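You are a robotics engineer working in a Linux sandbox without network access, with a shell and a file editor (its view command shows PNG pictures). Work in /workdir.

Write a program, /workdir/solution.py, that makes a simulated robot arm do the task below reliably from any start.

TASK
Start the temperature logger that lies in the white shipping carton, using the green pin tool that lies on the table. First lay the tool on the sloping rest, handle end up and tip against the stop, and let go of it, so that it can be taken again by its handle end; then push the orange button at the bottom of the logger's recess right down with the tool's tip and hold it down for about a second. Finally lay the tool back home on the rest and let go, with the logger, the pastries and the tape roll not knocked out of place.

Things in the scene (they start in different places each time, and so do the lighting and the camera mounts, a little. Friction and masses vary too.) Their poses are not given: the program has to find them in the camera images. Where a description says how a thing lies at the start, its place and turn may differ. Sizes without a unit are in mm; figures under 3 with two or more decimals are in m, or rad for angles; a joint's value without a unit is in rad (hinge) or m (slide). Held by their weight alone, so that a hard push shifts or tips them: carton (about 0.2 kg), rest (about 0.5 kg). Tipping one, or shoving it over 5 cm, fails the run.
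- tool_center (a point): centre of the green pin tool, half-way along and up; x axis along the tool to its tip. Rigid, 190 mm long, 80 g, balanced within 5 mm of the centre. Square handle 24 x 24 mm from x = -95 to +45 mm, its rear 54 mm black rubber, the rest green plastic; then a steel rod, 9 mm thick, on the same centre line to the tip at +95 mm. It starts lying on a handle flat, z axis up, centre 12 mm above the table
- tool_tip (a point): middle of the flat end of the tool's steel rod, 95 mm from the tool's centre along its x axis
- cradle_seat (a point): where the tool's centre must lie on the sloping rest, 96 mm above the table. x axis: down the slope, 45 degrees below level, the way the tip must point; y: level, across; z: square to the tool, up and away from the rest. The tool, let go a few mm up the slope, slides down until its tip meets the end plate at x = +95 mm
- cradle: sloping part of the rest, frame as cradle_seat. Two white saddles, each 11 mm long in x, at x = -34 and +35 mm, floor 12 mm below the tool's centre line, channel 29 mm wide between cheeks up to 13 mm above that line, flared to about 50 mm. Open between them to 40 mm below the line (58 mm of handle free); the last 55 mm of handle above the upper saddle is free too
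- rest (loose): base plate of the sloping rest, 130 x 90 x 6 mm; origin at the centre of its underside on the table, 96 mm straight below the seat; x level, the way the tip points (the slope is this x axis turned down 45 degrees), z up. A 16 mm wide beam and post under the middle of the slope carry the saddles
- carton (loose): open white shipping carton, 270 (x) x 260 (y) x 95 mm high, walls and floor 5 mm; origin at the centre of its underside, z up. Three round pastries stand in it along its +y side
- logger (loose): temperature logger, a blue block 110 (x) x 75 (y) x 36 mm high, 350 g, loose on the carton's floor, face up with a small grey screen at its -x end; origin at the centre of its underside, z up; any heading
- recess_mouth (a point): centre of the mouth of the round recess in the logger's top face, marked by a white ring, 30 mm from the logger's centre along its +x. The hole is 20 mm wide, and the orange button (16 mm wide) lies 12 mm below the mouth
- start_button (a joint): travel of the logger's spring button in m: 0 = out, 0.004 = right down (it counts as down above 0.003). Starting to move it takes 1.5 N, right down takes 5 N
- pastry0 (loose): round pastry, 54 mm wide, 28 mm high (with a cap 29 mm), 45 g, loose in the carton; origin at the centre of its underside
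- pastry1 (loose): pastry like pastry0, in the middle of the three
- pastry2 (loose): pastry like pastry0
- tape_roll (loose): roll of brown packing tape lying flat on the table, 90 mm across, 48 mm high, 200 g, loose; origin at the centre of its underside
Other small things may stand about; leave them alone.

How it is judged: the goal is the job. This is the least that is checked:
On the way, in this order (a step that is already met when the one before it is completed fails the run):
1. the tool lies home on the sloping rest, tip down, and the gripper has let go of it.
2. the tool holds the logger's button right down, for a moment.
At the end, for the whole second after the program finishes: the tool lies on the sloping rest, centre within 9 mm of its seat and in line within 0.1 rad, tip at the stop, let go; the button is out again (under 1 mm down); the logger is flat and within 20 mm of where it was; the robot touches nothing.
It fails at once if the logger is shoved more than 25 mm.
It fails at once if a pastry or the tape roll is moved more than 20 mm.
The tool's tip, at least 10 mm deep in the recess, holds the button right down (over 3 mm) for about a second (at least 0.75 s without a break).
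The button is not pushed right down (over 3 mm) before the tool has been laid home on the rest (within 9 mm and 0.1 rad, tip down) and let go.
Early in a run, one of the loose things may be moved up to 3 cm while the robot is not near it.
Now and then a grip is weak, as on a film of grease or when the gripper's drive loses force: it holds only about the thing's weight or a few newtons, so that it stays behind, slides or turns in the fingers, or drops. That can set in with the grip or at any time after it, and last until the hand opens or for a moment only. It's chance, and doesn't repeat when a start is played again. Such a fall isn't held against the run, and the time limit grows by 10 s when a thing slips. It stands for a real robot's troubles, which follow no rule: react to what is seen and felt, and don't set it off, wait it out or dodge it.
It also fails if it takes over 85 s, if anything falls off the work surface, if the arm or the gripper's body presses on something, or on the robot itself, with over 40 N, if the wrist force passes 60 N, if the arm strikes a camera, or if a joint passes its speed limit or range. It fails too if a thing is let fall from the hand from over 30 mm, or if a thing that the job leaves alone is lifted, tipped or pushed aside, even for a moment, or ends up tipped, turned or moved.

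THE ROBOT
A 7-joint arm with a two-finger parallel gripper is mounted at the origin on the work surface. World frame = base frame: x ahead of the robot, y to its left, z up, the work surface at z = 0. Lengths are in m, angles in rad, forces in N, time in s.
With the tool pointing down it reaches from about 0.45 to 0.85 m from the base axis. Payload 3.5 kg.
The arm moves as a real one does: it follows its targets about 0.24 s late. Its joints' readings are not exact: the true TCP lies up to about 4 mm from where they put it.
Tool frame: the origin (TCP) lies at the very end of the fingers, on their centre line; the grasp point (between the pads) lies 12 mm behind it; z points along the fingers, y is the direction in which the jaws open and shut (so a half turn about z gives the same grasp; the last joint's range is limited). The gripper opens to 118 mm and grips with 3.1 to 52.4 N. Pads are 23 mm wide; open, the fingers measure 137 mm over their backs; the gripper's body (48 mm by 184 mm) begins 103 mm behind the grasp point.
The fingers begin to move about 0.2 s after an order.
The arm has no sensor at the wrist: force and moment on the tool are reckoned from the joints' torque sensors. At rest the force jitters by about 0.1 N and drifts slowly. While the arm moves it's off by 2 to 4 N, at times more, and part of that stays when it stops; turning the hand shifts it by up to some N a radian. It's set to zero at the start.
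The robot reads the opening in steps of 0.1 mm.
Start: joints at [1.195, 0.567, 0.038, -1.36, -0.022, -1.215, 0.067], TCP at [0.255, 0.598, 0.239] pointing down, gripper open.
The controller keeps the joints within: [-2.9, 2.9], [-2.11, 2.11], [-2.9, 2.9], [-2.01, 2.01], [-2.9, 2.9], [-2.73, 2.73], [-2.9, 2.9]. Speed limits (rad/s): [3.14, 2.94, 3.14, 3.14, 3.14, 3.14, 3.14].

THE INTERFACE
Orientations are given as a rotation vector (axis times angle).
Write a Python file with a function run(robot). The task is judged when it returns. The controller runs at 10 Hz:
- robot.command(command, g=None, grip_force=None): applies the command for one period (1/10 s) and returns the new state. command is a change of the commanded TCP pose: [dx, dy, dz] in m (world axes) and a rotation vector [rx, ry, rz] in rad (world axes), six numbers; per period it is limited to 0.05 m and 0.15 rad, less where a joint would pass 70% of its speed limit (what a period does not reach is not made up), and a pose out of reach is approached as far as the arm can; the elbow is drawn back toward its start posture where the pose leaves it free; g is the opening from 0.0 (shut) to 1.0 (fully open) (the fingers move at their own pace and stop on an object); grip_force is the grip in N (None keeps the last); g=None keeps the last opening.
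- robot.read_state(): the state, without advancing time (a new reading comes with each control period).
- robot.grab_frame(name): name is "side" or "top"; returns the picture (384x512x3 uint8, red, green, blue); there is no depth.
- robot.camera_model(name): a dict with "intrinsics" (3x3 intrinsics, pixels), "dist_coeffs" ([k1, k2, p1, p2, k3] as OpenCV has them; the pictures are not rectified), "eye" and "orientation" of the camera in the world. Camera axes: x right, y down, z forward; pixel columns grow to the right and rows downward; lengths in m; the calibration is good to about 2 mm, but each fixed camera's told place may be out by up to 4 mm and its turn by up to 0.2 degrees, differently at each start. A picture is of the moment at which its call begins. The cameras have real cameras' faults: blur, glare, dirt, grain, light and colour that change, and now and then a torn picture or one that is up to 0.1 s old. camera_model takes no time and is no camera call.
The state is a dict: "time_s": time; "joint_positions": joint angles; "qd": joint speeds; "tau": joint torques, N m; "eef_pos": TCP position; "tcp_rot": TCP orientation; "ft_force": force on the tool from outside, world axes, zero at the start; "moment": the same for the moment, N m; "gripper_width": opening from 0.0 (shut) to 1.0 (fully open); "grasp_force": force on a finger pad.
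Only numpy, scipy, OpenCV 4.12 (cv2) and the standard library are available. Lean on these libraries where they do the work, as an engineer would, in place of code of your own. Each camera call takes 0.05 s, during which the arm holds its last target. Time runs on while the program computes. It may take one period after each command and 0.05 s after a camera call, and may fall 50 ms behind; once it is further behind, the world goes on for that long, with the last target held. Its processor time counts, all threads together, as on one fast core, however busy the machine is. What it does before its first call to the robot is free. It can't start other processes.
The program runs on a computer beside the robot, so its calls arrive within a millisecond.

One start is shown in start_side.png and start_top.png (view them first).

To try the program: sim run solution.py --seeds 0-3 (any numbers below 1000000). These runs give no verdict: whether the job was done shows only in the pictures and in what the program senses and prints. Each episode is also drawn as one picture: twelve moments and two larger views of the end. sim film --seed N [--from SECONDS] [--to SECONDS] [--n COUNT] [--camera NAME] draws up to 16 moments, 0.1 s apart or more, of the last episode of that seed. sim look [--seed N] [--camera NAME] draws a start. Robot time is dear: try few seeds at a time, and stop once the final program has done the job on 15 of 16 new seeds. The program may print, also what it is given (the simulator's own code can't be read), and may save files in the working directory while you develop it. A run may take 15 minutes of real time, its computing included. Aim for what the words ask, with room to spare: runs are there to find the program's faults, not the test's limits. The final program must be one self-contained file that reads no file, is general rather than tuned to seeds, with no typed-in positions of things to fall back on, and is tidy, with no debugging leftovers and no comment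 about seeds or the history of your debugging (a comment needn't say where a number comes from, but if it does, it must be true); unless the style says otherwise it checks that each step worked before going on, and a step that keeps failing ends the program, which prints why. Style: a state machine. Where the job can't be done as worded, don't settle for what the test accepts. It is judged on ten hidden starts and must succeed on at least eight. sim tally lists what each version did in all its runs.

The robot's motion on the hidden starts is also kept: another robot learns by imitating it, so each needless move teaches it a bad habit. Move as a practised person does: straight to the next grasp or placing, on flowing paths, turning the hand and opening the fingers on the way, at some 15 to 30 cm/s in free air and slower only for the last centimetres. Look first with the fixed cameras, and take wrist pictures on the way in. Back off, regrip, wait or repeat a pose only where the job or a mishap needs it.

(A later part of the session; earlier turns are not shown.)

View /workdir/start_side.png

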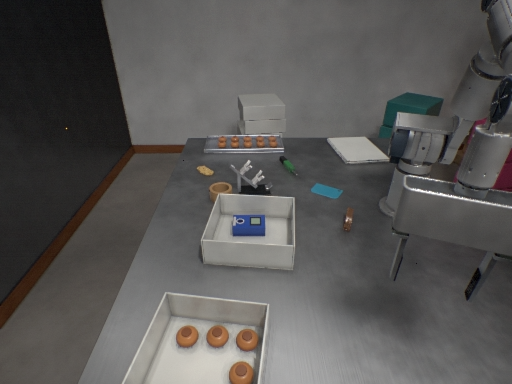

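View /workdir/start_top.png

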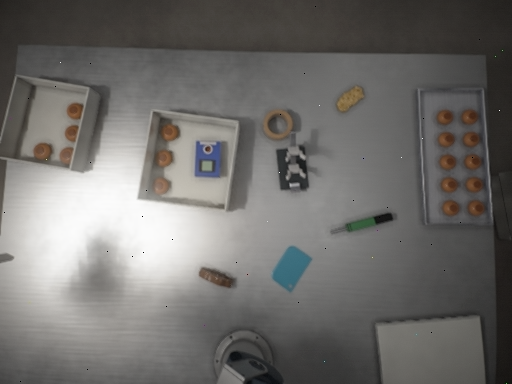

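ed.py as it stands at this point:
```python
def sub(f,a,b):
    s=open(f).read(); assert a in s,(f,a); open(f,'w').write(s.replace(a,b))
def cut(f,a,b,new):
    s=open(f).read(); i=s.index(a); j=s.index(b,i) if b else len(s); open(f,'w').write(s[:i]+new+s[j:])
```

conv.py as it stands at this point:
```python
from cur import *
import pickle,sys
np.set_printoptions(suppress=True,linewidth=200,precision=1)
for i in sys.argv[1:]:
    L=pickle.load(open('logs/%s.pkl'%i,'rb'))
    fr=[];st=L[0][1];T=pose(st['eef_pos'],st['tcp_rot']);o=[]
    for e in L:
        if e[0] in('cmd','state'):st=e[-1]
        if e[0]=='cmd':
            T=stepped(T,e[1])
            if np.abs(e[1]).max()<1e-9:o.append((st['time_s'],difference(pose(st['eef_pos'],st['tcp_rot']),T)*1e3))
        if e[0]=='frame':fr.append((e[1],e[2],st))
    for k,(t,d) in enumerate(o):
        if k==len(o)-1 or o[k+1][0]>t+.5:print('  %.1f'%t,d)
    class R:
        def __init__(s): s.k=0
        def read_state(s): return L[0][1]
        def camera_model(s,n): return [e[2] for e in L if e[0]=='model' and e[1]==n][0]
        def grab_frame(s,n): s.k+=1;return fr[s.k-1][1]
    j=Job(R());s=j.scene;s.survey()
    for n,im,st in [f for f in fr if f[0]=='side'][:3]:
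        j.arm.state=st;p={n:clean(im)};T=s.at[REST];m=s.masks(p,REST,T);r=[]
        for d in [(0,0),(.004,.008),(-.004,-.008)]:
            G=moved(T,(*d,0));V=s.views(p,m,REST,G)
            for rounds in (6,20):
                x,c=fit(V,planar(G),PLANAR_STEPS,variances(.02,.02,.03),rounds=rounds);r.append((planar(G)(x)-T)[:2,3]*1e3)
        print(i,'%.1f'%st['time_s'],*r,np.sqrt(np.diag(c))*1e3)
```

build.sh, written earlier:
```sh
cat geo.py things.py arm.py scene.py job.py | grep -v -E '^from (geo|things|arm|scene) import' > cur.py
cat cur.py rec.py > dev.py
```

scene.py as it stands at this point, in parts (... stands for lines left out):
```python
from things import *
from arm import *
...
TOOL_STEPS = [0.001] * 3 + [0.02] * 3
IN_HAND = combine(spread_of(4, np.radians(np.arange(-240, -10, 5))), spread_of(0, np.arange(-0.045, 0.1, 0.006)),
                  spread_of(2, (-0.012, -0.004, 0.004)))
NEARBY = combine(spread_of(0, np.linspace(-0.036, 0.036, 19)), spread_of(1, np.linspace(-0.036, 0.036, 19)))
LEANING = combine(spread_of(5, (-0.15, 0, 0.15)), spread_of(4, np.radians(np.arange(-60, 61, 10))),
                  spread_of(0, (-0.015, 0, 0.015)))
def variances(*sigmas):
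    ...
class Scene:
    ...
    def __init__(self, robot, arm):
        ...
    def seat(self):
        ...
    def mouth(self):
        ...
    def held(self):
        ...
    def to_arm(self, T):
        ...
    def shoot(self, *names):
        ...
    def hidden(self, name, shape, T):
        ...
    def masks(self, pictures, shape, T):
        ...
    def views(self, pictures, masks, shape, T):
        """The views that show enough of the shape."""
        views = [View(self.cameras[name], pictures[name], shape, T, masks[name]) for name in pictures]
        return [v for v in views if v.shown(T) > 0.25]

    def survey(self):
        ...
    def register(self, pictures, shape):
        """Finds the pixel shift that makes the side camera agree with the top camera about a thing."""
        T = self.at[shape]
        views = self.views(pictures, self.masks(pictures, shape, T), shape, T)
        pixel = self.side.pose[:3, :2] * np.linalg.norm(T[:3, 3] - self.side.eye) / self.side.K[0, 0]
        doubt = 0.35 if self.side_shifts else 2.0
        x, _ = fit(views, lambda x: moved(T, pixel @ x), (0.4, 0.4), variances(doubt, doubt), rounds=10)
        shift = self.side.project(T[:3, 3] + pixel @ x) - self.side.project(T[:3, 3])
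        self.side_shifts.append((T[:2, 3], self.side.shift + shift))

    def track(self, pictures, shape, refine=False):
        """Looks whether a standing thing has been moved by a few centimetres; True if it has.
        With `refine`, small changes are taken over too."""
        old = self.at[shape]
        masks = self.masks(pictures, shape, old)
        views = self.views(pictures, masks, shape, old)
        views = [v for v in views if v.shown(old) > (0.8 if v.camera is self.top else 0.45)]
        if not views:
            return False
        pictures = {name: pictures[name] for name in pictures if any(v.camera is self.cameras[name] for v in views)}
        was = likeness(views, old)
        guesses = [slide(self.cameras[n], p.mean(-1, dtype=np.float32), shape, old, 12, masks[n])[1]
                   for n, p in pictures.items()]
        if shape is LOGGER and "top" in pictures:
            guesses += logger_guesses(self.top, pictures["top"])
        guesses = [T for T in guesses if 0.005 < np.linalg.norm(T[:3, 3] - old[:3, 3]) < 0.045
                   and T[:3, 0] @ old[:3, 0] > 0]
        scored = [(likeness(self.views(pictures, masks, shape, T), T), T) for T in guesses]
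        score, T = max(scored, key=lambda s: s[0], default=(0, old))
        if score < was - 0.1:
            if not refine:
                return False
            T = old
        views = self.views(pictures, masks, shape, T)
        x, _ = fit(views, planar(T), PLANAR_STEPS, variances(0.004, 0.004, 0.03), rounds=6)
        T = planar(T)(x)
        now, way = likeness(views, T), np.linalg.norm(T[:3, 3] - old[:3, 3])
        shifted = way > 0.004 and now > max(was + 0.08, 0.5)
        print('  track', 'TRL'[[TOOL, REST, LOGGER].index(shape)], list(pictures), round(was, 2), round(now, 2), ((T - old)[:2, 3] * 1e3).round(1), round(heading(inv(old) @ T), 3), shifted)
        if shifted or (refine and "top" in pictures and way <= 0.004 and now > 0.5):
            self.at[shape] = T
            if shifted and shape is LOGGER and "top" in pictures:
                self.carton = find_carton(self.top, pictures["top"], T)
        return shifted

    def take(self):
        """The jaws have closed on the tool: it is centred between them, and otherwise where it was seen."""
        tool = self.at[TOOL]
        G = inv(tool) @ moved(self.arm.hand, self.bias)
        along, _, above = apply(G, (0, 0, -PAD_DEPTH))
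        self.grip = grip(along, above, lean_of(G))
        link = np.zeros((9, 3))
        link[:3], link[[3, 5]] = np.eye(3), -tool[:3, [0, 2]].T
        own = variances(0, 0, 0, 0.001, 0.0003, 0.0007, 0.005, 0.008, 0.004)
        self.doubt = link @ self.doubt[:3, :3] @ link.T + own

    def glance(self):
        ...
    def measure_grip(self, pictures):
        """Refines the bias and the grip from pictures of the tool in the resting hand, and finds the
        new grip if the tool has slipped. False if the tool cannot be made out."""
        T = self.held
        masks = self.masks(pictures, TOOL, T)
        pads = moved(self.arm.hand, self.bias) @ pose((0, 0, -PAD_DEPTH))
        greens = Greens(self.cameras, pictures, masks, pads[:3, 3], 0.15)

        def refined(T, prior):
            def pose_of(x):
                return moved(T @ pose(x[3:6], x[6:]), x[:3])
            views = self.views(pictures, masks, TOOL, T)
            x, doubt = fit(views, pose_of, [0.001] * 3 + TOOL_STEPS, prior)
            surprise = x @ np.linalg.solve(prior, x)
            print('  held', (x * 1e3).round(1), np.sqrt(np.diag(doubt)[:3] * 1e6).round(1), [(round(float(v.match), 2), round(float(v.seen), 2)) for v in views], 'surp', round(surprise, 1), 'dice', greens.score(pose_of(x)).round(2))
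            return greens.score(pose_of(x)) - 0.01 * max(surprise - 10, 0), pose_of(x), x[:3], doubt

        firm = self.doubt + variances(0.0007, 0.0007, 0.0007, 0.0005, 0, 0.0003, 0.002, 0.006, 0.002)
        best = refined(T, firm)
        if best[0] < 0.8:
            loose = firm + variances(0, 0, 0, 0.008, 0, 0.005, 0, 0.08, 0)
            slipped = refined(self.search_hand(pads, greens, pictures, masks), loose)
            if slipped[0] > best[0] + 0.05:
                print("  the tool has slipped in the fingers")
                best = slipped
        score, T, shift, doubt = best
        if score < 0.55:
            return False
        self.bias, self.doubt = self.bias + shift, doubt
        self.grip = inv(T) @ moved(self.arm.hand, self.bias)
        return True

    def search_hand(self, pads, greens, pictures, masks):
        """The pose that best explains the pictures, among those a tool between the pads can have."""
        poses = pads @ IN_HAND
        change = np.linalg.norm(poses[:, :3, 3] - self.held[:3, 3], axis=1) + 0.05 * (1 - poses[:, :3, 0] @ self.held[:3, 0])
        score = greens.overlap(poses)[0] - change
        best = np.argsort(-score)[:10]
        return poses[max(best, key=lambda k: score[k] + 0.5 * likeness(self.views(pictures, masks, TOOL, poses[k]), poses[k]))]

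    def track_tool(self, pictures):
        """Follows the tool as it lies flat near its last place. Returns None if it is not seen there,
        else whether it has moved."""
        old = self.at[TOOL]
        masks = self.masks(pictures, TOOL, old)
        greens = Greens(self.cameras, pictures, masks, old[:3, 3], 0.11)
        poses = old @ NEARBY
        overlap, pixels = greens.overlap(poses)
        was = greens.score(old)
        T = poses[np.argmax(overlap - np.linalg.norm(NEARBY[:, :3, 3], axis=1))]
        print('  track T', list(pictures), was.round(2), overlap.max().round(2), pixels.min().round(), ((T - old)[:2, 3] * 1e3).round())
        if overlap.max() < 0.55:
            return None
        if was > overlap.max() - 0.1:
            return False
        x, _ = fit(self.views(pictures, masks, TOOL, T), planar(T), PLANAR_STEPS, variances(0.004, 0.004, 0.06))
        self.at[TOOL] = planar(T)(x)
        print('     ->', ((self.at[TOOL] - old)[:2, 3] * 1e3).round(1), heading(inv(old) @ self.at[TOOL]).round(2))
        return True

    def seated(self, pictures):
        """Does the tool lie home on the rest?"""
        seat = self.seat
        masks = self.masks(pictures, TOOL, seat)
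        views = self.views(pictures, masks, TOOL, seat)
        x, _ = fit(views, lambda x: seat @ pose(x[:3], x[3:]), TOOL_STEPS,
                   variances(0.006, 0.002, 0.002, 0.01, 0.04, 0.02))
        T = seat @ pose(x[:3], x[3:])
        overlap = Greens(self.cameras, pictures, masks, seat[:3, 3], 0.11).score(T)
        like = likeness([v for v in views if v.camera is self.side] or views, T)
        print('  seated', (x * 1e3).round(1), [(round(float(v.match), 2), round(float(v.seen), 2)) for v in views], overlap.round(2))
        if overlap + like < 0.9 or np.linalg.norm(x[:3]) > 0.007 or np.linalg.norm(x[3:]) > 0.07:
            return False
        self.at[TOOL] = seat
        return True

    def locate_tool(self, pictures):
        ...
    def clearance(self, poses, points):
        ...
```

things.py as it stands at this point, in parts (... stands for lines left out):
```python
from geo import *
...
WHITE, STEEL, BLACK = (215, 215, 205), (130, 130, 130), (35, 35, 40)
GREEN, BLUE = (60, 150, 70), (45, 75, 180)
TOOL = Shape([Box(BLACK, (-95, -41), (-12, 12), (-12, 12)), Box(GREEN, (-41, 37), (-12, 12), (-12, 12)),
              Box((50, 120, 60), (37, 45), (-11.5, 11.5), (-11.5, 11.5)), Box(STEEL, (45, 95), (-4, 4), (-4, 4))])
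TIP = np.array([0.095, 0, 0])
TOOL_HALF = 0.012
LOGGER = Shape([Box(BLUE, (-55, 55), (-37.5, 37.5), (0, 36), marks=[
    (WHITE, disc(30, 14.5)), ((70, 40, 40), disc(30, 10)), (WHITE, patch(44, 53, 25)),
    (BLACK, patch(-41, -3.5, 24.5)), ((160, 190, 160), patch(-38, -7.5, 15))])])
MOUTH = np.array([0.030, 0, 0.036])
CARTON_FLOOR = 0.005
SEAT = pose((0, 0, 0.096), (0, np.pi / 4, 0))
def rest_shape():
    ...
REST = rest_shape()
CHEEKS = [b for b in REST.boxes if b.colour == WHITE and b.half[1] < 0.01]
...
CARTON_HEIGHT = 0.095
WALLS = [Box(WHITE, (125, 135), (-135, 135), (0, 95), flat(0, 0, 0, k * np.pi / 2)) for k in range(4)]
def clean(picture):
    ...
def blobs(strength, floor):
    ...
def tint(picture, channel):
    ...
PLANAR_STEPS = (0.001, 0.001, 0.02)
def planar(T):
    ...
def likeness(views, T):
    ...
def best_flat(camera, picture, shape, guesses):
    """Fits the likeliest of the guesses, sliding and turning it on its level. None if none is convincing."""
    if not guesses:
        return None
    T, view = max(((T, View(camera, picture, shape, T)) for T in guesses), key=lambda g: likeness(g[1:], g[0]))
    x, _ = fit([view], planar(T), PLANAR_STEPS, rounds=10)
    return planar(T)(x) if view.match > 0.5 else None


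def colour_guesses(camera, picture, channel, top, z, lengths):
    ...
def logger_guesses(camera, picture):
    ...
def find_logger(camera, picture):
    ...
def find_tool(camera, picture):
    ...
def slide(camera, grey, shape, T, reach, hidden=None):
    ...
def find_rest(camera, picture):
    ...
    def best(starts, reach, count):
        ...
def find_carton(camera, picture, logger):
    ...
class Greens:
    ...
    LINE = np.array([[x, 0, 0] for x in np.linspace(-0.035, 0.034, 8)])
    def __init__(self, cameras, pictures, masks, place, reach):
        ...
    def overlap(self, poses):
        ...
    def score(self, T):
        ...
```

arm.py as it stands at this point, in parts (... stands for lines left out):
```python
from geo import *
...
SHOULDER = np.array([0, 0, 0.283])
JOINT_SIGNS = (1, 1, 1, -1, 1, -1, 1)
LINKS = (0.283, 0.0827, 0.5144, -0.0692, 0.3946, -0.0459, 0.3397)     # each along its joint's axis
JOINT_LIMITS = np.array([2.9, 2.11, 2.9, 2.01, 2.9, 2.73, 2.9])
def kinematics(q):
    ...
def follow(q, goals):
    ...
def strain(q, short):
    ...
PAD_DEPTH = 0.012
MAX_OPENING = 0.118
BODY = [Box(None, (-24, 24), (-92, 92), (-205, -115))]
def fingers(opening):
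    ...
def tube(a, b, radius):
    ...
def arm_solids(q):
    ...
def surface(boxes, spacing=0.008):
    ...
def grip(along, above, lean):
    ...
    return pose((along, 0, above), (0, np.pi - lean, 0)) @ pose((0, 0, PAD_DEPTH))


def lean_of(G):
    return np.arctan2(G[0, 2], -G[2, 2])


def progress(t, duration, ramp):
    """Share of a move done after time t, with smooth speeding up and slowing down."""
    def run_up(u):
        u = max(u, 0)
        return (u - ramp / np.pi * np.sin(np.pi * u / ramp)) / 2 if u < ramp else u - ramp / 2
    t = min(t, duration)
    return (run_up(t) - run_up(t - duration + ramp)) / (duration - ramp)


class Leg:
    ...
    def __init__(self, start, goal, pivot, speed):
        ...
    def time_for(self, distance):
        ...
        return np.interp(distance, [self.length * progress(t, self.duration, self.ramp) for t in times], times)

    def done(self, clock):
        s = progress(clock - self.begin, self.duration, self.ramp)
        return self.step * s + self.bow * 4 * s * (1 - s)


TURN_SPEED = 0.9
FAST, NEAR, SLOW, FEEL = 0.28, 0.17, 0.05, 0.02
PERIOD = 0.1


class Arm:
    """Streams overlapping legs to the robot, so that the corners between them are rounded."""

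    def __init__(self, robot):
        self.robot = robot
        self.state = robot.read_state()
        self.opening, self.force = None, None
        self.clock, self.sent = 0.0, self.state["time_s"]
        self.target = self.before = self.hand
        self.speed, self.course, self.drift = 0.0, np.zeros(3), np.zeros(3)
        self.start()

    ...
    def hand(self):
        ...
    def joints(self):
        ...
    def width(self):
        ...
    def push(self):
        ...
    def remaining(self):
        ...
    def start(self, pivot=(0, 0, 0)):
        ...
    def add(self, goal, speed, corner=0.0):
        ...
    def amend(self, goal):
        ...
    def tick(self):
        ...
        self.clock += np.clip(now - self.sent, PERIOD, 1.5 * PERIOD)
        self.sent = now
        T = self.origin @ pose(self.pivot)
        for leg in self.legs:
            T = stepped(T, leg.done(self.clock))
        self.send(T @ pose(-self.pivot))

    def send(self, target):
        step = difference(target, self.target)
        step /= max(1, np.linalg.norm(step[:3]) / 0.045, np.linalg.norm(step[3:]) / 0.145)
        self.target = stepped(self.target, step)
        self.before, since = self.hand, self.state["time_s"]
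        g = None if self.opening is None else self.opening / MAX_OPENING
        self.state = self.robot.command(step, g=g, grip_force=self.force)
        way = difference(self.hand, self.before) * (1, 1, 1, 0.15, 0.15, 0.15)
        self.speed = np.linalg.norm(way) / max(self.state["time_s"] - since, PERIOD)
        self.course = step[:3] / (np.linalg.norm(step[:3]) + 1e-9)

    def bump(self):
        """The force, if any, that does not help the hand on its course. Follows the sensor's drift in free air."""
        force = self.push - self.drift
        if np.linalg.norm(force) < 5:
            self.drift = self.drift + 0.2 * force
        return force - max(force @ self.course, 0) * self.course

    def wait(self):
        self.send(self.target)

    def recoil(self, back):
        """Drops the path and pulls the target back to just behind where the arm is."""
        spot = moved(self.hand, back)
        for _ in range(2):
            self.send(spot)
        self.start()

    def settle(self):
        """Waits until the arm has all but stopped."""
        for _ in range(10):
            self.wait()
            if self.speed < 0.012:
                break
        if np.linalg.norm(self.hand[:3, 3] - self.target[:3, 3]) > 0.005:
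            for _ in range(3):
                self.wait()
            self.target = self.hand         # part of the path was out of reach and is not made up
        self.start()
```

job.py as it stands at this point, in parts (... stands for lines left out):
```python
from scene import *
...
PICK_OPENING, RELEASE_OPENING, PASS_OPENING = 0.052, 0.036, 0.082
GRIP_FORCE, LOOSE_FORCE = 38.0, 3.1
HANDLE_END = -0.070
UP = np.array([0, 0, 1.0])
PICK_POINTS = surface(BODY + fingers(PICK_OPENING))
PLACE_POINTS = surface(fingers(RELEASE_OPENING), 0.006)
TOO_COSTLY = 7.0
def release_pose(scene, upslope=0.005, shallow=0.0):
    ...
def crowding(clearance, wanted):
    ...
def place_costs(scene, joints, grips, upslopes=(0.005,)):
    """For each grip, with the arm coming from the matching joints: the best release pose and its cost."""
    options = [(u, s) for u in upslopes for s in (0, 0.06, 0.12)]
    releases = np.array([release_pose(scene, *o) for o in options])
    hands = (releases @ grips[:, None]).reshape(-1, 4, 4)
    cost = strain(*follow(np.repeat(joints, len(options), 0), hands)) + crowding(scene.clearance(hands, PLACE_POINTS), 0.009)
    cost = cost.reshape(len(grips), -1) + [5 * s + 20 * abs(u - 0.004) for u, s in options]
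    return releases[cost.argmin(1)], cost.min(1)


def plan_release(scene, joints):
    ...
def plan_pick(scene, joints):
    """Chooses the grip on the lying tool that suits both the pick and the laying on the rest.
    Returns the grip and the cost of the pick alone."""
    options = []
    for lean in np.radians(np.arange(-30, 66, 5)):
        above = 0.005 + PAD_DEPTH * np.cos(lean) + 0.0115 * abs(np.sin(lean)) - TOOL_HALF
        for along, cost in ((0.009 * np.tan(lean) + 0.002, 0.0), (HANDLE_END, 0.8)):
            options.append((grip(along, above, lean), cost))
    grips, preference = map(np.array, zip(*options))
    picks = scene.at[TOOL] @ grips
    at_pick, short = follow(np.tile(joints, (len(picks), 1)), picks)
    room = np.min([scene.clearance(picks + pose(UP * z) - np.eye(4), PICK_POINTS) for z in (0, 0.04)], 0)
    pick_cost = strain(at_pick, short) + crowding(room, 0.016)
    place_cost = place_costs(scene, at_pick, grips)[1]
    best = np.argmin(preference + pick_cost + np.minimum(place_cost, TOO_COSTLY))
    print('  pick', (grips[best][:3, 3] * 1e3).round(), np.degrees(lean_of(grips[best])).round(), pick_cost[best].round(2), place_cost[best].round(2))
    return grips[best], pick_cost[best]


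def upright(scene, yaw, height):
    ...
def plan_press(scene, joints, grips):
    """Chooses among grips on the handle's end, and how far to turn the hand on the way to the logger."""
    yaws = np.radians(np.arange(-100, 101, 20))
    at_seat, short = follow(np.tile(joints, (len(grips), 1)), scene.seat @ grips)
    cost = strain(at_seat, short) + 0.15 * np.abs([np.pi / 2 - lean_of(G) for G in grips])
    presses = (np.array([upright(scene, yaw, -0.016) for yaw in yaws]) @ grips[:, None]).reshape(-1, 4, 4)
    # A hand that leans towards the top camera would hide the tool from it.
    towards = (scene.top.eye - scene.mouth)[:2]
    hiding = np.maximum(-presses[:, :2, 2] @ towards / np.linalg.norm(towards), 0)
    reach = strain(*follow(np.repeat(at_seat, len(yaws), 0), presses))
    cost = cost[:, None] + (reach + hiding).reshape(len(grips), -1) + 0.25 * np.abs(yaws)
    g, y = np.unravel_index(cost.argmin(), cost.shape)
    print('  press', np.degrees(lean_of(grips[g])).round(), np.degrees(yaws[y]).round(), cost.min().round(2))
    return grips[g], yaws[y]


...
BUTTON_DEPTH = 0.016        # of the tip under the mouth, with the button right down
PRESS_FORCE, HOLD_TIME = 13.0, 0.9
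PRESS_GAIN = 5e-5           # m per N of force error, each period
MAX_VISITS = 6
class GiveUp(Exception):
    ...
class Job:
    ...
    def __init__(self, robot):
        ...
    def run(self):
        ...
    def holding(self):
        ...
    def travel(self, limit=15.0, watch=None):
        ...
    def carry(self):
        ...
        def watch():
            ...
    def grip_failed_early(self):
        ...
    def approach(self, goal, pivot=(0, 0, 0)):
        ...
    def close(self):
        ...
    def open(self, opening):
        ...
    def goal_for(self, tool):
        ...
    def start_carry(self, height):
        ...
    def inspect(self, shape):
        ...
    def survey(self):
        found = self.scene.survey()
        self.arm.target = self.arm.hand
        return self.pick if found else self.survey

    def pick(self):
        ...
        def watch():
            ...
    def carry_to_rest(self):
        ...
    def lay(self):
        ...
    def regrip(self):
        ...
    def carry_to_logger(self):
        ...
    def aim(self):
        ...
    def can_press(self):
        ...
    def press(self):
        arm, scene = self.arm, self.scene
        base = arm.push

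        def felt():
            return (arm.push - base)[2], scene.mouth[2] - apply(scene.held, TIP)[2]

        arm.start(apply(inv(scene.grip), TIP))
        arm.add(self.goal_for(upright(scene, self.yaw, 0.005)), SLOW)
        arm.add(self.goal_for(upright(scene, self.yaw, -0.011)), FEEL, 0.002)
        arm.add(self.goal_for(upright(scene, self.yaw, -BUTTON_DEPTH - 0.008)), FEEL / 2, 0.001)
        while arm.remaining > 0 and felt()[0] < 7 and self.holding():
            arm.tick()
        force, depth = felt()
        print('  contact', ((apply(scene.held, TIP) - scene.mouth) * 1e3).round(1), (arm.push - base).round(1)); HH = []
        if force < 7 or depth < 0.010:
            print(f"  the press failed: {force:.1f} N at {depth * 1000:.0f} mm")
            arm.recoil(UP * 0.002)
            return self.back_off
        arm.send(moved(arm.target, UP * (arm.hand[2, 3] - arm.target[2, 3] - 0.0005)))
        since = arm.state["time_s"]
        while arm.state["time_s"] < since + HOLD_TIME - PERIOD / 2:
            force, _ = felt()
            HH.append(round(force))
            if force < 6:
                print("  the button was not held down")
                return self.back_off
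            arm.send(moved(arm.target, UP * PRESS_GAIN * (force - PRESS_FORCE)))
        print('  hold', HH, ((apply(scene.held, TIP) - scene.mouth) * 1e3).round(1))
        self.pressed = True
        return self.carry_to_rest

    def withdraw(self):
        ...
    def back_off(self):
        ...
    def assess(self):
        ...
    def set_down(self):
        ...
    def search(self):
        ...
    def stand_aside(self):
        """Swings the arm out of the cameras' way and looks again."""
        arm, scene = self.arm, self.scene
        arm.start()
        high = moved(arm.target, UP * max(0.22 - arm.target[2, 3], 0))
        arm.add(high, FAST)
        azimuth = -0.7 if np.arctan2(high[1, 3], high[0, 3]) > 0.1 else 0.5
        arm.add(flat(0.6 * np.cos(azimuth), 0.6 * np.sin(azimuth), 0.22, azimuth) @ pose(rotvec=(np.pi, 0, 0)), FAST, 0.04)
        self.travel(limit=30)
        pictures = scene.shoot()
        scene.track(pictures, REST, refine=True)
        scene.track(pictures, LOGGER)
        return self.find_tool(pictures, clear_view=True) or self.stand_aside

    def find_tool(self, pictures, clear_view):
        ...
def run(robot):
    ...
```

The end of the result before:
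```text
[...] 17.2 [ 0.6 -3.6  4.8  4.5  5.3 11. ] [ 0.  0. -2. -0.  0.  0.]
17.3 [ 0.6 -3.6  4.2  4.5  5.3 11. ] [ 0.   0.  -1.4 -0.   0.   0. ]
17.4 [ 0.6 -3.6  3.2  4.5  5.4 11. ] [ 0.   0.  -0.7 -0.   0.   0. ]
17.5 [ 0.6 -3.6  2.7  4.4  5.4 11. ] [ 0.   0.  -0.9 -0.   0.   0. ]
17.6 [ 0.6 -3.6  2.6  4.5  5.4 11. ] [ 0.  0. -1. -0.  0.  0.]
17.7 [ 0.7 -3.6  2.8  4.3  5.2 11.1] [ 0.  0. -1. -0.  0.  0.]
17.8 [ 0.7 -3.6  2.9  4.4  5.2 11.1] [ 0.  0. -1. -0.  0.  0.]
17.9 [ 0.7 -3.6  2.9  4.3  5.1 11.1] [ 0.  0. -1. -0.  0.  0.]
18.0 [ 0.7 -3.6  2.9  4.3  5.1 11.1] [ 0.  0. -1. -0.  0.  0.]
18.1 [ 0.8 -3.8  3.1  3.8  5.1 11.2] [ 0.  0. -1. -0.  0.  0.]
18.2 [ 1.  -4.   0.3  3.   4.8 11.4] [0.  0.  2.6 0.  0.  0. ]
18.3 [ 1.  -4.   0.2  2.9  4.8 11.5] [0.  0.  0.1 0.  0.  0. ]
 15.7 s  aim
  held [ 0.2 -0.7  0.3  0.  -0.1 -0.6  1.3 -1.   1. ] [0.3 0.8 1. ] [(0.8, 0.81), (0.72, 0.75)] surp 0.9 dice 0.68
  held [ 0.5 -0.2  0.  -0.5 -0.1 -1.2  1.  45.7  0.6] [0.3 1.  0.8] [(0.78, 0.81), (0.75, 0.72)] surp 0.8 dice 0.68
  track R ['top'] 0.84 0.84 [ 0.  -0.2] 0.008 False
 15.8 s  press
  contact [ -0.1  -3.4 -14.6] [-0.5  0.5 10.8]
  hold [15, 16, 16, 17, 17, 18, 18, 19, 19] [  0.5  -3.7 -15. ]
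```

```bash
cd /workdir; export OPENBLAS_NUM_THREADS=1; python3 - <<'E'
from ed import *
cut('geo.py','def fit(',None,'''def fit(views, pose_of, steps, prior=None, start=None, rounds=10):
    """Gauss-Newton fit of x so that the shape at pose_of(x) matches the views. The guess is `start`
    (or zero) with covariance `prior`. Returns x and its covariance."""
    steps = np.array(steps, float)
    stiffness = np.diag(1e-3 / steps ** 2) if prior is None else np.linalg.inv(prior)
    start = np.zeros(len(steps)) if start is None else start
    x, last = start.copy(), np.zeros(len(steps))
    for k in range(rounds):
        probe = steps * (-1) ** k
        H, g = stiffness.copy(), stiffness @ (start - x)
        for view in views:
            h, b = view.equations(pose_of(x), [pose_of(x + d) for d in np.diag(probe)])
            H += h / np.outer(probe, probe)
            g += b / probe
        change = np.linalg.solve(H, g)
        # The shades are refitted at every round and hold the shape back, so a steady course is sped up.
        steady = change @ H @ last / np.sqrt((change @ H @ change) * (last @ H @ last) + 1e-12)
        size = np.abs(change / steps).max()
        x += change * (2.2 if steady > 0.6 else 1) / max(1, size / 3)
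        last = change
        if size < 0.08:
            break
    return x, np.linalg.inv(H)
''')
cut('scene.py','        def refined(T, prior)','    def track_tool','''        poses = np.concatenate([T[None], pads @ IN_HAND])
        change = np.linalg.norm(poses[:, :3, 3] - T[:3, 3], axis=1) + 0.1 * (1 - poses[:, :3, 0] @ T[:3, 0])
        guess = poses[np.argmax(greens.overlap(poses)[0] - change - 0.03 * (change > 1e-6))]
        start = np.r_[0, 0, 0, difference(inv(T) @ guess, np.eye(4))]

        def pose_of(x):
            return moved(T @ pose(x[3:6], x[6:]), x[:3])

        # Fit as if the tool may have slipped, then see whether what was measured also suits a firm grip.
        firm = self.doubt + variances(0.0008, 0.0008, 0.0008, 0.0007, 0, 0.0003, 0.002, 0.006, 0.002)
        loose = firm + variances(0, 0, 0, 0.008, 0, 0.008, 0, 0.12, 0)
        views = self.views(pictures, masks, TOOL, guess)
        x, doubt = fit(views, pose_of, [0.001] * 3 + TOOL_STEPS, loose, start)
        info = np.linalg.inv(doubt) - np.linalg.inv(loose)
        pull = np.linalg.solve(doubt, x) - np.linalg.solve(loose, start)
        firm_doubt = np.linalg.inv(info + np.linalg.inv(firm))
        firm_x = firm_doubt @ pull
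        surprise = 2 * pull @ x - x @ info @ x - pull @ firm_x
        print('  held', (x * 1e3).round(1), (firm_x * 1e3).round(1), np.sqrt(np.diag(firm_doubt)[:3] * 1e6).round(1), [(round(float(v.match), 2), round(float(v.seen), 2)) for v in views], 'surp', round(surprise, 1), 'dice', greens.score(T).round(2), greens.score(pose_of(x)).round(2))
        if surprise < 15:
            x, doubt = firm_x, firm_doubt
        if greens.score(pose_of(x)) < 0.5:
            return False
        if surprise >= 15:
            print("  the tool has shifted in the fingers")
        self.bias, self.doubt = self.bias + x[:3], doubt
        self.grip = inv(pose(x[3:6], x[6:])) @ self.grip
        return True

''')
sub('scene.py',"pads[:3, 3], 0.15)\n\n","pads[:3, 3], 0.15)\n")
sub('scene.py',"own = variances(0, 0, 0, 0.001, 0.0003,","own = variances(0, 0, 0, 0.003, 0.0003,")
sub('scene.py',"v.shown(T) > 0.25","v.shown(T) > 0.15")
sub('scene.py',"max(was + 0.08, 0.5)","max(was + 0.05, 0.62)")
sub('scene.py',"variances(0.004, 0.004, 0.03), rounds=6)","variances(0.01, 0.01, 0.03))")
sub('scene.py',"doubt = 0.35 if","doubt = 0.5 if")
sub('scene.py',", rounds=10)\n        shift",")\n        shift")
sub('things.py',"PLANAR_STEPS, rounds=10)","PLANAR_STEPS)")
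sub('arm.py','TURN_SPEED = 0.9','TURN_SPEED = 0.8')
cut('arm.py','    def send(self','    def bump','''    def send(self, target):
        step = difference(target, self.target)
        step /= max(1, np.linalg.norm(step[:3]) / 0.045, np.linalg.norm(step[3:]) / 0.145)
        self.before, since = self.hand, self.state["time_s"]
        g = None if self.opening is None else self.opening / MAX_OPENING
        self.state = self.robot.command(step + self.trim, g=g, grip_force=self.force)
        elapsed = max(self.state["time_s"] - since, PERIOD)
        self.expected = stepped(self.expected, difference(self.target, self.expected) * (1 - np.exp(-elapsed / LAG)))
        self.target = stepped(self.target, step)
        self.speed = extent(difference(self.hand, self.before)) / elapsed
        self.course = step[:3] / (np.linalg.norm(step[:3]) + 1e-9)
        self.keep_in_step(extent(step) / PERIOD, elapsed)

    def keep_in_step(self, pace, elapsed):
        """The controller does not make up what a period failed to reach. While the arm creeps through
        free air, trims the commands so that the hand is where the targets say it should be."""
        self.calm = self.calm + elapsed if pace < 0.07 else 0
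        self.owed += 0.5 * (self.trim - self.owed)
        self.trim = np.zeros(6)
        if self.calm > 0.35 and np.linalg.norm(self.push - self.drift) < 5:
            error = 0.3 * (difference(self.expected, self.hand) - 2 * self.owed)
            self.trim = error / max(1, extent(error) / 0.003)

''')
sub('arm.py',"        self.target = self.before = self.hand\n","        self.target = self.expected = self.before = self.hand\n        self.trim, self.owed, self.calm = np.zeros(6), np.zeros(6), 0.0\n")
sub('arm.py',"PERIOD = 0.1\n","PERIOD, LAG = 0.1, 0.16\n")
cut('arm.py','        if np.linalg.norm(self.hand[:3, 3] - self.target[:3, 3]) > 0.005','        self.start()','')
sub('arm.py','def progress(','''def extent(step):
    """Size of a shift and turn, as the way that the tip of a held tool goes."""
    return np.linalg.norm(step * (1, 1, 1, 0.15, 0.15, 0.15))


def progress(''')
sub('job.py',"        self.arm.target = self.arm.hand\n","        self.arm.target = self.arm.expected = self.arm.hand\n")
sub('job.py',"for s in (0, 0.06, 0.12)]","for s in (0, 0.04)]")
sub('job.py',"[5 * s + 20","[12 * s + 20")
sub('job.py',"(HANDLE_END, 0.8)):","(HANDLE_END, 0.8), (-0.04, 1.0), (0.025, 1.0)):")
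cut('job.py','    # A hand that leans','    reach = ','''    # The top camera should see the tool: past the gripper's body, with the hand leaning away from it.
    towards = scene.top.eye - scene.mouth
    sight = scene.mouth + UP * 0.09 + towards * np.linspace(0.15, 0.3, 6)[:, None]
    past_body = BODY[0].distance((sight - presses[:, None, :3, 3]) @ presses[:, :3, :3]).min(1)
    hiding = np.clip(1 - past_body / 0.03, 0, 1) + np.maximum(-presses[:, :2, 2] @ towards[:2], 0) / np.hypot(*towards[:2])
''')
cut('job.py','        azimuth = -0.7 if','        self.travel(limit=30)','''        azimuth, height = (-0.7, 0.24) if np.arctan2(high[1, 3], high[0, 3]) > 0.1 else (0.55, 0.38)
        arm.add(flat(0.6 * np.cos(azimuth), 0.6 * np.sin(azimuth), height, azimuth) @ pose(rotvec=(np.pi, 0, 0)), FAST, 0.04)
''')
E
sh build.sh; python3 conv.py 65431 11867 | grep -v '^  '; for i in 65431 44492 88097; do python3 replay.py $i | grep -v '^ *[0-9.]* s '; done
```

```text
65431 0.0 [0.6 0.7] [0.7 0.9] [0.8 2. ] [0.7 0.9] [ 0.5 -0.1] [0.7 0.8] [ 0.6  1.  15. ]
65431 4.5 [0.7 2. ] [0.8 2.1] [0.9 2.4] [0.8 2.2] [0.8 2.5] [0.7 2.3] [ 0.6  1.  13.4]
65431 5.9 [0.7 2.1] [0.5 1.4] [0.4 1. ] [0.5 1.4] [ 0.2 -0.3] [0.6 1.4] [ 0.6  0.9 15.7]
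11867 0.0 [0.  0.2] [-0.1  0.2] [0.2 0.8] [-0.   0.2] [-0.  -0.1] [-0.1  0.1] [ 0.4  0.7 12.6]
11867 4.4 [ 5.4 15.7] [ 9.3 27.5] [ 9.3 27.2] [ 9.3 27.6] [ 0.2 -2.6] [ 8.7 24.8] [ 0.4  0.8 15.1]
11867 5.8 [ 3.6 11.5] [ 9.5 27.8] [ 8.9 27. ] [ 9.4 27.3] [-3.3 -9.2] [ -3.  -10.8] [ 1.2  2.  22.3]
  shifts [array([1.59, 0.2 ]), array([0.82, 0.32]), array([0.83, 0.68])]
  pick [-62.   0.   0.] 40.0 0.76 0.81
  track T ['top'] 0.91 0.93 509.0 [ 5. -2.]
  track R ['side'] 0.87 0.88 [0.9 2.2] 0.006 False
  track T ['side'] 0.8 0.85 272.0 [ 8. 12.]
  held [ -1.4   1.1   0.5 -14.   -0.1   0.6  -0.2  -8.3   0.4] [ -1.6   0.8   1.  -13.4  -0.1  -0.2  -0.1  -2.5   0.8] [0.9 0.5 2.9] [(0.9, 0.72), (0.76, 0.71)] surp 17.6 dice 0.79 0.89
  the tool has shifted in the fingers
  (frame off by 6)
  glance [0.39 0.37 0.35] [273. 266. 256.]
  held [-0.2  0.1 -0.2  0.3  0.1 -2.2  0.  17.8 -0.2] [ 0.5  0.1  0.3  0.6 -0.  -1.8  0.  10.8  0.6] [0.9 0.9 1.5] [(0.91, 0.77)] surp 3.6 dice 0.83 0.9
  seated [ 1.2 -0.3  0.8 -0.7 11.4  0.5] [(0.82, 0.26)] 0.88
  press 70.0 -60.0 0.32
  held [-0.1  0.1 -0.1 -0.5 -0.1  0.7  0.  -7.1 -0.6] [-0.2  0.  -0.2 -0.5 -0.1  0.3 -0.  -1.3 -0.6] [0.9 0.6 1.4] [(0.68, 0.2), (0.92, 0.6)] surp 0.5 dice 0.77 0.77
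  held [ 0.   0.1  0.1 -0.1  0.  -1.8  0.1  5.2  0.1] [ 0.1 -0.1  1.   0.6  0.  -1.6  0.1  2.9 -0. ] [0.5 0.9 1.1] [(0.89, 0.58)] surp 2.7 dice 0.82 0.83
  track R ['side', 'top'] 0.86 0.86 [-0.2  0.5] -0.002 False
  contact [  1.   -1.6 -11.1] [-2.7 -3.5 10.8]
  hold [15, 15, 14, 15, 15, 14, 14, 14, 14] [  1.4  -1.6 -11.2]
  (frame off by 10)
  glance [0.   0.   0.04] [244. 245. 245.]
  track R ['side'] 0.89 0.9 [0.6 1.8] 0.014 False
  held [-0.3 -0.3 -0.4 -0.1 -0.1  2.  -0.6 14.8 -0.3] [-0.8 -0.5  0.3  0.9 -0.1  0.3 -1.4  7.2 -0.5] [0.6 0.5 1. ] [(0.82, 0.63), (0.82, 0.42)] surp 5.5 dice 0.83 0.86
  seated [ 2.6  0.1  0.5  0.5 12.8 -8.5] [(0.74, 0.45), (0.88, 0.32)] 0.87
  shifts [array([ 0.37, -0.04]), array([ 0.21, -0.23]), array([ 0.33, -0.18])]
  pick [15.  0. -0.] 35.0 0.05 1.23
  track T ['top'] 0.88 0.96 510.0 [ 3. -5.]
  track T ['side'] 0.34 0.84 41.0 [-15.   7.]
     -> [-19.2   1.9] -0.03
  held [-0.7 -0.1  0.   0.7  0.   0.6  0.1 12.6  0. ] [-0.5 -0.1  0.1  0.6  0.   0.1  0.1  2.4 -0.1] [2.1 1.8 3.1] [(0.74, 0.29)] surp 0.6 dice 0.83 0.83
  held [ 0.1  0.2  1.2 -1.  -0.1  1.5 -0.2 -5.4  1.1] [-0.3  0.2  1.1 -1.1 -0.   0.6  0.3  1.4  1. ] [0.6 0.6 1.3] [(0.74, 0.75), (0.47, 0.48)] surp 3.7 dice 0.84 0.82
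  seated [-0.7 -1.2  0.7 -3.2 23.9  7.7] [(0.55, 0.41), (-0.39, 0.32)] 0.74
  press 70.0 -60.0 0.31
  held [-0.2 -0.  -0.1 -0.7 -0.   3.5 -0.1 16.1  0.1] [-0.6 -0.2  0.1 -0.7  0.   2.1 -0.1  0.6  0.6] [0.9 1.  1.4] [(0.57, 0.28)] surp 9.0 dice 0.84 0.87
  (frame off by 8)
  glance [0.52 0.46 0.42] [420. 409. 403.]
  (frame off by 7)
  (frame off by 6)
  held [-0.3 -0.1  0.  -2.7 -0.  -1.2 -0.4  3.   0.4] [-0.2 -0.2  0.4 -2.1 -0.  -0.9 -0.6  1.4  0.5] [0.5 1.1 0.8] [(0.9, 0.6)] surp 2.3 dice 0.84 0.86
  track R ['side', 'top'] 0.86 0.86 [-0.1  0. ] -0.002 False
  contact [  1.    0.7 -10.6] [-1.1  1.5 13.3]
  hold [17, 17, 16, 16, 16, 15, 15, 15, 15] [  1.1   0.6 -10.6]
  (frame off by 9)
  glance [0.46 0.45 0.44] [329. 330. 330.]
  (frame off by 23)
  (frame off by 24)
  held [-0.2 -0.2  0.  10.9 -0.  -5.5  0.4 40.2 -1.2] [ 0.5  1.4 -1.2  0.6  0.  -0.7  0.6  1.8  0.3] [0.8 1.2 0.9] [(0.68, 0.32)] surp 26.8 dice 0.7 0.87
  the tool has shifted in the fingers
  shifts [array([-0.97,  0.23]), array([-0.78,  0.06]), array([-0.86,  0.18])]
  pick [-60.   0.   2.] 55.0 0.17 0.28
  track T ['top'] 0.94 0.94 555.0 [0. 0.]
  track R ['side'] 0.58 0.9 [22.2  8.2] -0.004 True
  track T ['side'] 0.86 0.86 217.0 [0. 0.]
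  held [  0.2  -0.6  -0.   -0.6  -0.   -0.4   0.  -15.   -0.3] [ 0.2 -0.6 -0.2 -0.7 -0.  -0.2  0.2 -5.2  0.4] [0.7 0.5 3.1] [(0.67, 0.62), (0.82, 0.78)] surp 1.0 dice 0.9 0.92
  held [-0.1 -0.1  0.4 -0.9 -0.   3.6 -0.2 16.1  0. ] [-1.  -0.2 -0.7 -1.2  0.1  3.4 -0.3 10.9  0.1] [0.7 0.9 1.2] [(0.82, 0.67)] surp 14.3 dice 0.89 0.88
  seated [-0.6  0.7  0.8 -0.5  5.8  0.5] [(0.87, 0.31)] 0.87
  press 70.0 -80.0 0.4
  held [ -0.1   0.    0.1   6.6   0.    1.2   0.  -29.5  -0.1] [-0.2 -0.   0.3  3.   0.   0.3  0.1 -0.9  0.3] [1.  1.1 1.3] [(0.88, 0.3)] surp 3.0 dice 0.84 0.87
  held [ 0.1 -0.2  0.3 -3.7 -0.  -3.6  1.2  4.8  1.1] [ 0.1 -2.   0.8 -2.9 -0.  -1.3  1.5  1.6  1.4] [0.3 0.8 0.7] [(0.79, 0.81), (0.7, 0.74)] surp 7.3 dice 0.68 0.68
  track R ['top'] 0.84 0.84 [ 0.1 -0.3] 0.003 False
  contact [ -0.4  -3.7 -15.3] [-0.5  0.5 10.8]
  hold [15, 16, 16, 17, 17, 18, 18, 19, 19] [  0.2  -3.9 -15.7]
  held [-0.2 -0.1 -0.1 -0.3 -0.   2.4 -0.3  7.8  0.3] [-0.5 -0.7  0.8  0.5  0.   0.9 -0.   2.1  0.4] [0.6 0.8 0.8] [(0.88, 0.65)] surp 4.0 dice 0.91 0.93
  seated [ 1.5 -0.2  0.8 -0.1  2.9  3.1] [(0.88, 0.57)] 0.88
```

```bash
cd /workdir; export OPENBLAS_NUM_THREADS=1; python3 - <<'E'
from ed import *
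cut('scene.py',"        if was > overlap.max() - 0.1:","    def seated",'''        x, doubt = fit(self.views(pictures, masks, TOOL, T), planar(T), PLANAR_STEPS, variances(0.006, 0.006, 0.03))
        T = planar(T)(x)
        way = (inv(old) @ T)[:2, 3]
        moved_off = way @ np.linalg.solve(doubt[:2, :2] + variances(0.001, 0.001), way) > 9 and greens.score(T) > was
        print('     ->', ((T - old)[:2, 3] * 1e3).round(1), heading(inv(old) @ T).round(2), greens.score(T).round(2), moved_off)
        if moved_off:
            self.at[TOOL] = T
        return bool(moved_off)

''')
sub('job.py',"        self.pressed = True\n","        import copy; sc = copy.copy(scene); print('  DEV', end=''); sc.measure_grip(scene.shoot())\n        self.pressed = True\n")
E
sh build.sh;  sim run dev.py --seeds 0,1,3
```

```text
seed 0: ran (26.8 s, 1.7 s of it while the program computed)
  peaks (forces smoothed over 0.04 s; joint_speed as a share of its limit): {'wrist_N': 19.8, 'joint_speed': 0.48}
  printed:
    id 65431
      0.0 s  survey
      shifts [array([1.59, 0.2 ]), array([0.82, 0.32]), array([0.83, 0.68])]
      0.2 s  pick
      pick [-62.   0.   0.] 40.0 0.76 0.81
      track T ['top'] 0.89 0.89 504.0 [0. 0.]
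         -> [-0.1  0.1] 0.0 0.89 False
      track T ['side'] 0.81 0.86 269.0 [ 8. 12.]
         -> [ 9.5 14.3] -0.01 0.85 True
      held [ 0.9 -1.2  0.1  1.1 -0.  -1.5 -0.5 16.4  1.5] [ 0.8 -0.9 -0.3  1.1 -0.  -0.5 -0.6  5.   0.9] [0.9 0.5 3. ] [(0.86, 0.71), (0.72, 0.8)] surp 2.2 dice 0.86 0.88
      6.1 s  carry_to_rest
      track R ['side'] 0.89 0.89 [1.  2.1] 0.006 False
      held [-0.4 -0.1 -1.1 -1.5 -0.   1.  -0.4 -0.1  0.3] [-0.6 -0.3 -0.4 -0.7 -0.   0.5 -0.5 -1.   0.1] [0.9 0.8 1.2] [(0.82, 0.72)] surp 1.1 dice 0.91 0.9
      9.0 s  lay
      seated [-2.2 -0.1  0.9 -1.   3.8 -2.1] [(0.58, 0.26)] 0.86
     10.9 s  regrip
      press 70.0 -60.0 0.32
      held [-0.1  0.   0.1 -0.2 -0.   1.   0.  -9.1  0.2] [-0.2 -0.   0.1  0.6 -0.   0.5  0.  -0.8  0.3] [1.  0.8 1.4] [(0.68, 0.2), (0.91, 0.24)] surp 0.8 dice 0.91 0.9
     12.5 s  carry_to_logger
     16.1 s  aim
      held [ 0.1 -0.  -0.1  3.3 -0.  -3.6 -0.  13.4  1.4] [ 0.5 -0.6  0.6  3.3 -0.2 -2.3 -0.1  7.   0.1] [0.4 0.8 0.9] [(0.76, 0.67), (0.35, 0.39)] surp 11.1 dice 0.85 0.85
      track R ['side', 'top'] 0.82 0.84 [0.8 0.3] 0.003 False
     16.1 s  press
      contact [  0.5  -0.4 -17.3] [-0.4 -2.3  9.8]
      hold [15, 16, 16, 16, 17, 17, 18, 18, 19] [  1.8  -0.7 -17.7]
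      DEV  held [ -0.2  -0.2  -0.2   0.8  -0.    0.7   0.6 -26.8   1.5] [ -0.4  -0.1  -0.5   0.2  -0.    0.2   0.4 -10.    1.6] [0.4 0.9 0.9] [(0.67, 0.68), (0.26, 0.33)] surp 3.9 dice 0.81 0.82
     19.5 s  carry_to_rest
      track R ['side'] 0.89 0.9 [0.9 2.2] 0.006 False
      held [-0.3 -0.3 -0.1 -4.5 -0.   2.6 -0.2 -6.8  0.3] [-0.3 -1.1  0.8 -2.2 -0.2  1.2 -0.6 -3.3 -1.1] [0.7 1.  0.7] [(0.9, 0.65)] surp 13.4 dice 0.91 0.91
     22.7 s  lay
     24.4 s  withdraw
      seated [-3.5  0.5  0.9  0.1  1.2 -1.6] [(0.4, 0.48)] 0.82
seed 1: stopped at 85.00 s: out of time (85.0 s, 3.54 s of it while the program computed)
  peaks (forces smoothed over 0.04 s; joint_speed as a share of its limit): {'wrist_N': 25.78, 'joint_speed': 0.41}
  printed:
    id 15106
      0.0 s  survey
      shifts [array([-0.95, -1.01]), array([-1.24, -0.43]), array([-0.78, -0.33])]
      0.2 s  pick
      pick [-62.   0.   1.] 45.0 0.73 1.34
      track T ['top'] 0.89 0.89 458.0 [0. 0.]
         -> [ 0.3 -0. ] -0.0 0.89 False
      track T ['side'] 0.41 0.92 126.0 [-12. -30.]
         -> [ -9.8 -21.7] -0.01 0.88 True
      held [-2.3  0.3 -0.1  2.8 -0.1 -0.8  0.1  9.8 -1.6] [-2.3  0.4 -0.3  2.8 -0.1 -0.1  0.1  1.3 -1.6] [0.6 2.1 3.1] [(0.7, 0.71), (0.89, 0.86)] surp 2.4 dice 0.92 0.92
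      6.3 s  carry_to_rest
      held [ 0.1 -0.9 -0.5 -3.2  0.   3.3 -0.1  8.3  0.2] [-0.1 -0.7 -0.2 -1.2  0.   2.2 -0.5  2.5 -0.9] [0.7 1.3 1.5] [(0.85, 0.64)] surp 11.5 dice 0.89 0.91
     10.2 s  lay
      seated [ -4.6  -0.6  -4.2   0.7 -51.6  -0.5] [(0.87, 0.29)] 0.54
     12.1 s  regrip
      press 90.0 20.0 0.36
      held [-0.4  1.5 -0.2 -9.1 -0.  -8.4  0.1 86.7 -0.2] [  0.3   1.5  -1.6 -10.5  -0.2  -2.3   0.5   4.6  -1.5] [0.9 1.1 1.6] [(0.75, 0.18), (0.84, 0.63)] surp 44.9 dice 0.59 0.72
      the tool has shifted in the fingers
     14.0 s  carry_to_logger
     17.5 s  aim
      held [ -0.4   0.5   0.1   2.4  -0.   -1.9   1.2 -77.3   0.8] [ -0.4   0.5   0.5   2.8  -0.   -1.9   1.2 -73.9   0.4] [0.6 0.8 1. ] [(0.82, 0.65), (0.72, 0.5)] surp 5.0 dice 0.73 0.68
      track R ['side', 'top'] 0.5 0.83 [12.8 10.9] -0.084 True
     17.6 s  press
      contact [ -0.1  -0.1 -17.7] [-2.  -2.2  8.2]
      hold [11, 11, 11, 11, 10, 10, 10, 11, 13] [  0.4  -0.1 -18. ]
      DEV  held [ -0.4   0.7  -0.3  -0.2  -0.    0.4   1.1 -13.7   1.4] [-0.6  0.6 -0.3 -0.2 -0.   0.2  1.1 -7.3  1.3] [0.5 0.7 0.9] [(0.71, 0.66), (0.68, 0.32)] surp 1.8 dice 0.63 0.63
     21.0 s  carry_to_rest
      held [-0.   1.  -0.1 -3.4 -0.   1.   0.2  7.3 -0.2] [ 0.1  1.   0.6 -2.2 -0.1  0.5 -0.3  3.1 -0.7] [0.6 0.7 1. ] [(0.85, 0.61), (0.93, 0.61)] surp 7.9 dice 0.86 0.83
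     24.1 s  lay
     25.9 s  withdraw
      seated [ 4.8 -1.6 -0.6  0.8 65.7 -1.6] [(-0.44, 0.39), (0.32, 0.77)] 0.41
      seated [ 4.8 -1.5 -0.6  1.  66.6 -0.7] [(-0.44, 0.38), (0.31, 0.76)] 0.41
      seated [ 5.4 -1.3 -0.8  0.9 64.3 -0.3] [(-0.36, 0.39), (0.31, 0.76)] 0.4
     27.1 s  search
      seated [ 4.8 -1.8 -0.7  1.3 62.5  2.6] [(-0.41, 0.39), (0.29, 0.84)] 0.41
     27.6 s  stand_aside
      track R ['side', 'top'] 0.25 0.51 [14.5  5.3] -0.101 False
      seated [ 5.1 -1.8 -0.7  0.6 62.4  6.9] [(-0.34, 0.38), (0.27, 0.84)] 0.42
      located [412. -70.  50.] [-0.  1.] [(0.51, 0.67), (-0.02, 0.51)] 0.79
     29.8 s  pick
      pick [-76.   0.  -1.] -30.0 6.23 20.59
     35.3 s  back_off
     36.2 s  assess
     36.6 s  search
      seated [ -0.9   0.   -1.3   0.4 -10.8  -0.1] [(-0.43, 0.42)] 0.18
     36.8 s  stand_aside
      track R ['side', 'top'] 0.24 0.51 [14.5  5.3] -0.101 False
      seated [ 4.4 -2.  -0.5  0.7 66.4  5.2] [(-0.37, 0.38), (0.28, 0.84)] 0.41
      located [413. -70.  50.] [-0.  1.] [(0.49, 0.67), (0.01, 0.5)] 0.77
     41.4 s  pick
      pick [-76.   0.  -1.] -30.0 6.2 20.58
     46.8 s  back_off
     47.7 s  assess
     48.1 s  search
      seated [ -1.2  -0.3  -1.4   0.2 -12.9  -0.2] [(-0.37, 0.43)] 0.22
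     48.3 s  stand_aside
      track R ['side', 'top'] 0.24 0.51 [14.5  5.3] -0.101 False
      seated [ 4.7 -1.9 -0.5  1.5 64.6  6. ] [(-0.34, 0.38), (0.28, 0.84)] 0.42
      located [412. -70.  49.] [-0.  2.] [(0.41, 0.68), (-0.01, 0.51)] 0.8
     52.8 s  pick
      pick [-76.   0.  -1.] -30.0 6.3 20.58
     58.2 s  back_off
     59.1 s  assess
     59.5 s  search
      seated [ -0.5   0.2  -1.6   0.2 -13.1   1.8] [(-0.42, 0.42)] 0.18
     59.7 s  stand_aside
      track R ['side', 'top'] 0.24 0.51 [14.5  5.3] -0.101 False
      seated [ 4.7 -1.9 -0.6  1.8 64.1  5.9] [(-0.31, 0.38), (0.28, 0.84)] 0.43
      located [411. -70.  48.] [-0.  3.] [(0.43, 0.68), (-0.02, 0.52)] 0.78
     64.2 s  pick
      pick [-76.   0.  -1.] -30.0 5.83 20.56
     69.7 s  back_off
     70.6 s  assess
     71.0 s  search
      seated [ -0.3   0.2  -1.    0.8 -13.9   2.3] [(-0.33, 0.42)] 0.16
     71.2 s  stand_aside
      track R ['side', 'top'] 0.24 0.51 [14.5  5.3] -0.101 False
      seated [ 5.1 -2.  -0.9  0.8 61.8  4.9] [(-0.31, 0.38), (0.28, 0.84)] 0.41
      located [412. -70.  50.] [-1.  1.] [(0.52, 0.67), (-0.01, 0.51)] 0.78
     75.7 s  pick
      pick [-76.   0.  -1.] -30.0 6.19 20.59
     81.1 s  back_off
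     82.0 s  assess
     82.4 s  search
      seated [  0.    0.2  -1.4   0.3 -15.4   2.6] [(-0.39, 0.42)] 0.21
     82.6 s  stand_aside
seed 3: stopped at 30.54 s: the force at the wrist passed 60 N (30.54 s, 1.76 s of it while the program computed)
  peaks (forces smoothed over 0.04 s; joint_speed as a share of its limit): {'wrist_N': 60.79, 'joint_speed': 0.43}
  printed:
    id 44492
      0.0 s  survey
      shifts [array([ 0.37, -0.04]), array([ 0.21, -0.23]), array([ 0.33, -0.18])]
      0.2 s  pick
      pick [15.  0. -0.] 35.0 0.05 1.23
      track T ['top'] 0.96 0.96 510.0 [0. 0.]
         -> [-0.1 -0. ] 0.0 0.96 False
      track T ['side'] 0.36 0.86 39.0 [-15.   7.]
         -> [-19.9   1.4] -0.02 0.84 True
      held [-0.1  0.1  0.   0.9  0.   0.8  0.  13.   0. ] [ 0.2 -0.   0.2  0.9  0.   0.1 -0.   2.7 -0.1] [1.8 1.7 3.1] [(0.72, 0.28)] surp 0.6 dice 0.81 0.82
      6.3 s  carry_to_rest
      held [ -0.5  -0.2  -0.2  -3.6  -0.    3.2  -0.9 -13.5   1.7] [-0.8 -0.1  0.9 -2.8  0.   1.2 -1.  -0.1  1.5] [0.6 0.6 1.4] [(0.73, 0.75), (0.44, 0.48)] surp 8.2 dice 0.84 0.79
      8.9 s  lay
      seated [-1.6 -0.4  1.  -1.3  6.8 12.8] [(0.35, 0.42), (0.39, 0.48)] 0.7
     10.9 s  regrip
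      press 70.0 -60.0 0.31
      held [ -0.1  -0.2   0.  -29.7   0.    1.5  -0.1 -49.6  -0. ] [ -0.3  -1.2   1.5 -20.5   0.1   0.   -0.2  -5.7   0.7] [0.9 0.9 1.5] [(0.68, 0.23)] surp 68.1 dice 0.84 0.89
      the tool has shifted in the fingers
     12.8 s  carry_to_logger
      glance [0.36 0.58 0.56] [141. 145. 151.]
      bumped into something: [-4.1  2.5 39.9] N
     16.0 s  assess
      held [ 0.3 -0.2  0.1 29.  -0.1 -2.5  0.6 38.6 -0.5] [ 0.8 -0.3 -2.  21.8 -0.1 -0.6  0.1 26.  -0.9] [0.4 0.9 1.1] [(0.77, 0.66), (0.7, 0.34)] surp 149.2 dice 0.58 0.82
      the tool has shifted in the fingers
     16.2 s  aim
      held [ 0.2  0.  -0.   0.5 -0.1 -0.7  0.2 11.3 -0. ] [ 0.3  0.  -0.1  0.2 -0.1 -0.4  0.2  6.1 -0.1] [0.4 0.9 1.1] [(0.76, 0.67), (0.67, 0.35)] surp 1.0 dice 0.8 0.8
      track R ['top'] 0.82 0.82 [ 0.2 -0.5] 0.001 False
     16.4 s  press
      contact [ -0.1  -1.2 -14.8] [-1.2 -0.5  8.4]
      hold [13, 14, 15, 17, 18, 20, 21, 22, 23] [  2.   -2.3 -15.5]
      DEV  held [ -0.8  -0.3  -0.2  -1.4  -0.    2.    0.5 -21.6   0.8] [-1.1 -0.4 -0.1 -0.6 -0.   0.9  0.3 -6.8  1.3] [0.4 0.9 1. ] [(0.74, 0.67), (0.53, 0.24)] surp 7.1 dice 0.83 0.86
     19.4 s  carry_to_rest
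      held [-0.3 -0.3  0.1 -1.8  0.1  4.8 -1.4 -7.6  0.1] [-1.1 -0.6  2.7  0.5 -0.1  1.3 -1.5 -4.8 -1.3] [0.7 0.8 0.8] [(0.74, 0.65)] surp 16.1 dice 0.86 0.9
      the tool has shifted in the fingers
     22.5 s  lay
     24.2 s  withdraw
      seated [ -4.9  -0.3  -0.8   0.  -17.9   1.4] [(-0.06, 0.61)] 0.46
      seated [ -3.8  -0.2  -1.    0.2 -11.2   2. ] [(-0.06, 0.6)] 0.46
      seated [-4.2 -0.  -0.6 -0.  -7.6  2.5] [(-0.06, 0.6)] 0.46
     25.3 s  search
      seated [ -3.3  -0.5  -0.7  -0.4 -15.6   2. ] [(-0.06, 0.6)] 0.48
     25.7 s  stand_aside
      track R ['side', 'top'] 0.23 0.62 [15.5 -4.1] 0.086 False
      seated [-0.2  0.3 -0.4 -0.5 46.1 -2.2] [(-0.02, 0.58), (-0.03, 0.87)] 0.45
      located [534. -97.  69.] [-178.   40.] [(0.77, 0.52), (0.87, 0.37)] 0.93
     27.9 s  pick
      pick [-64.   0.  -1.] 30.0 6.88 0.32
      bumped into something: [-14.7   6.6  53. ] N
seed 0 drawn, picture: /workdir/pics/film_33_0.png
seed 1 drawn, picture: /workdir/pics/film_33_1.png
seed 3 drawn, picture: /workdir/pics/film_33_3.png
3 run
```

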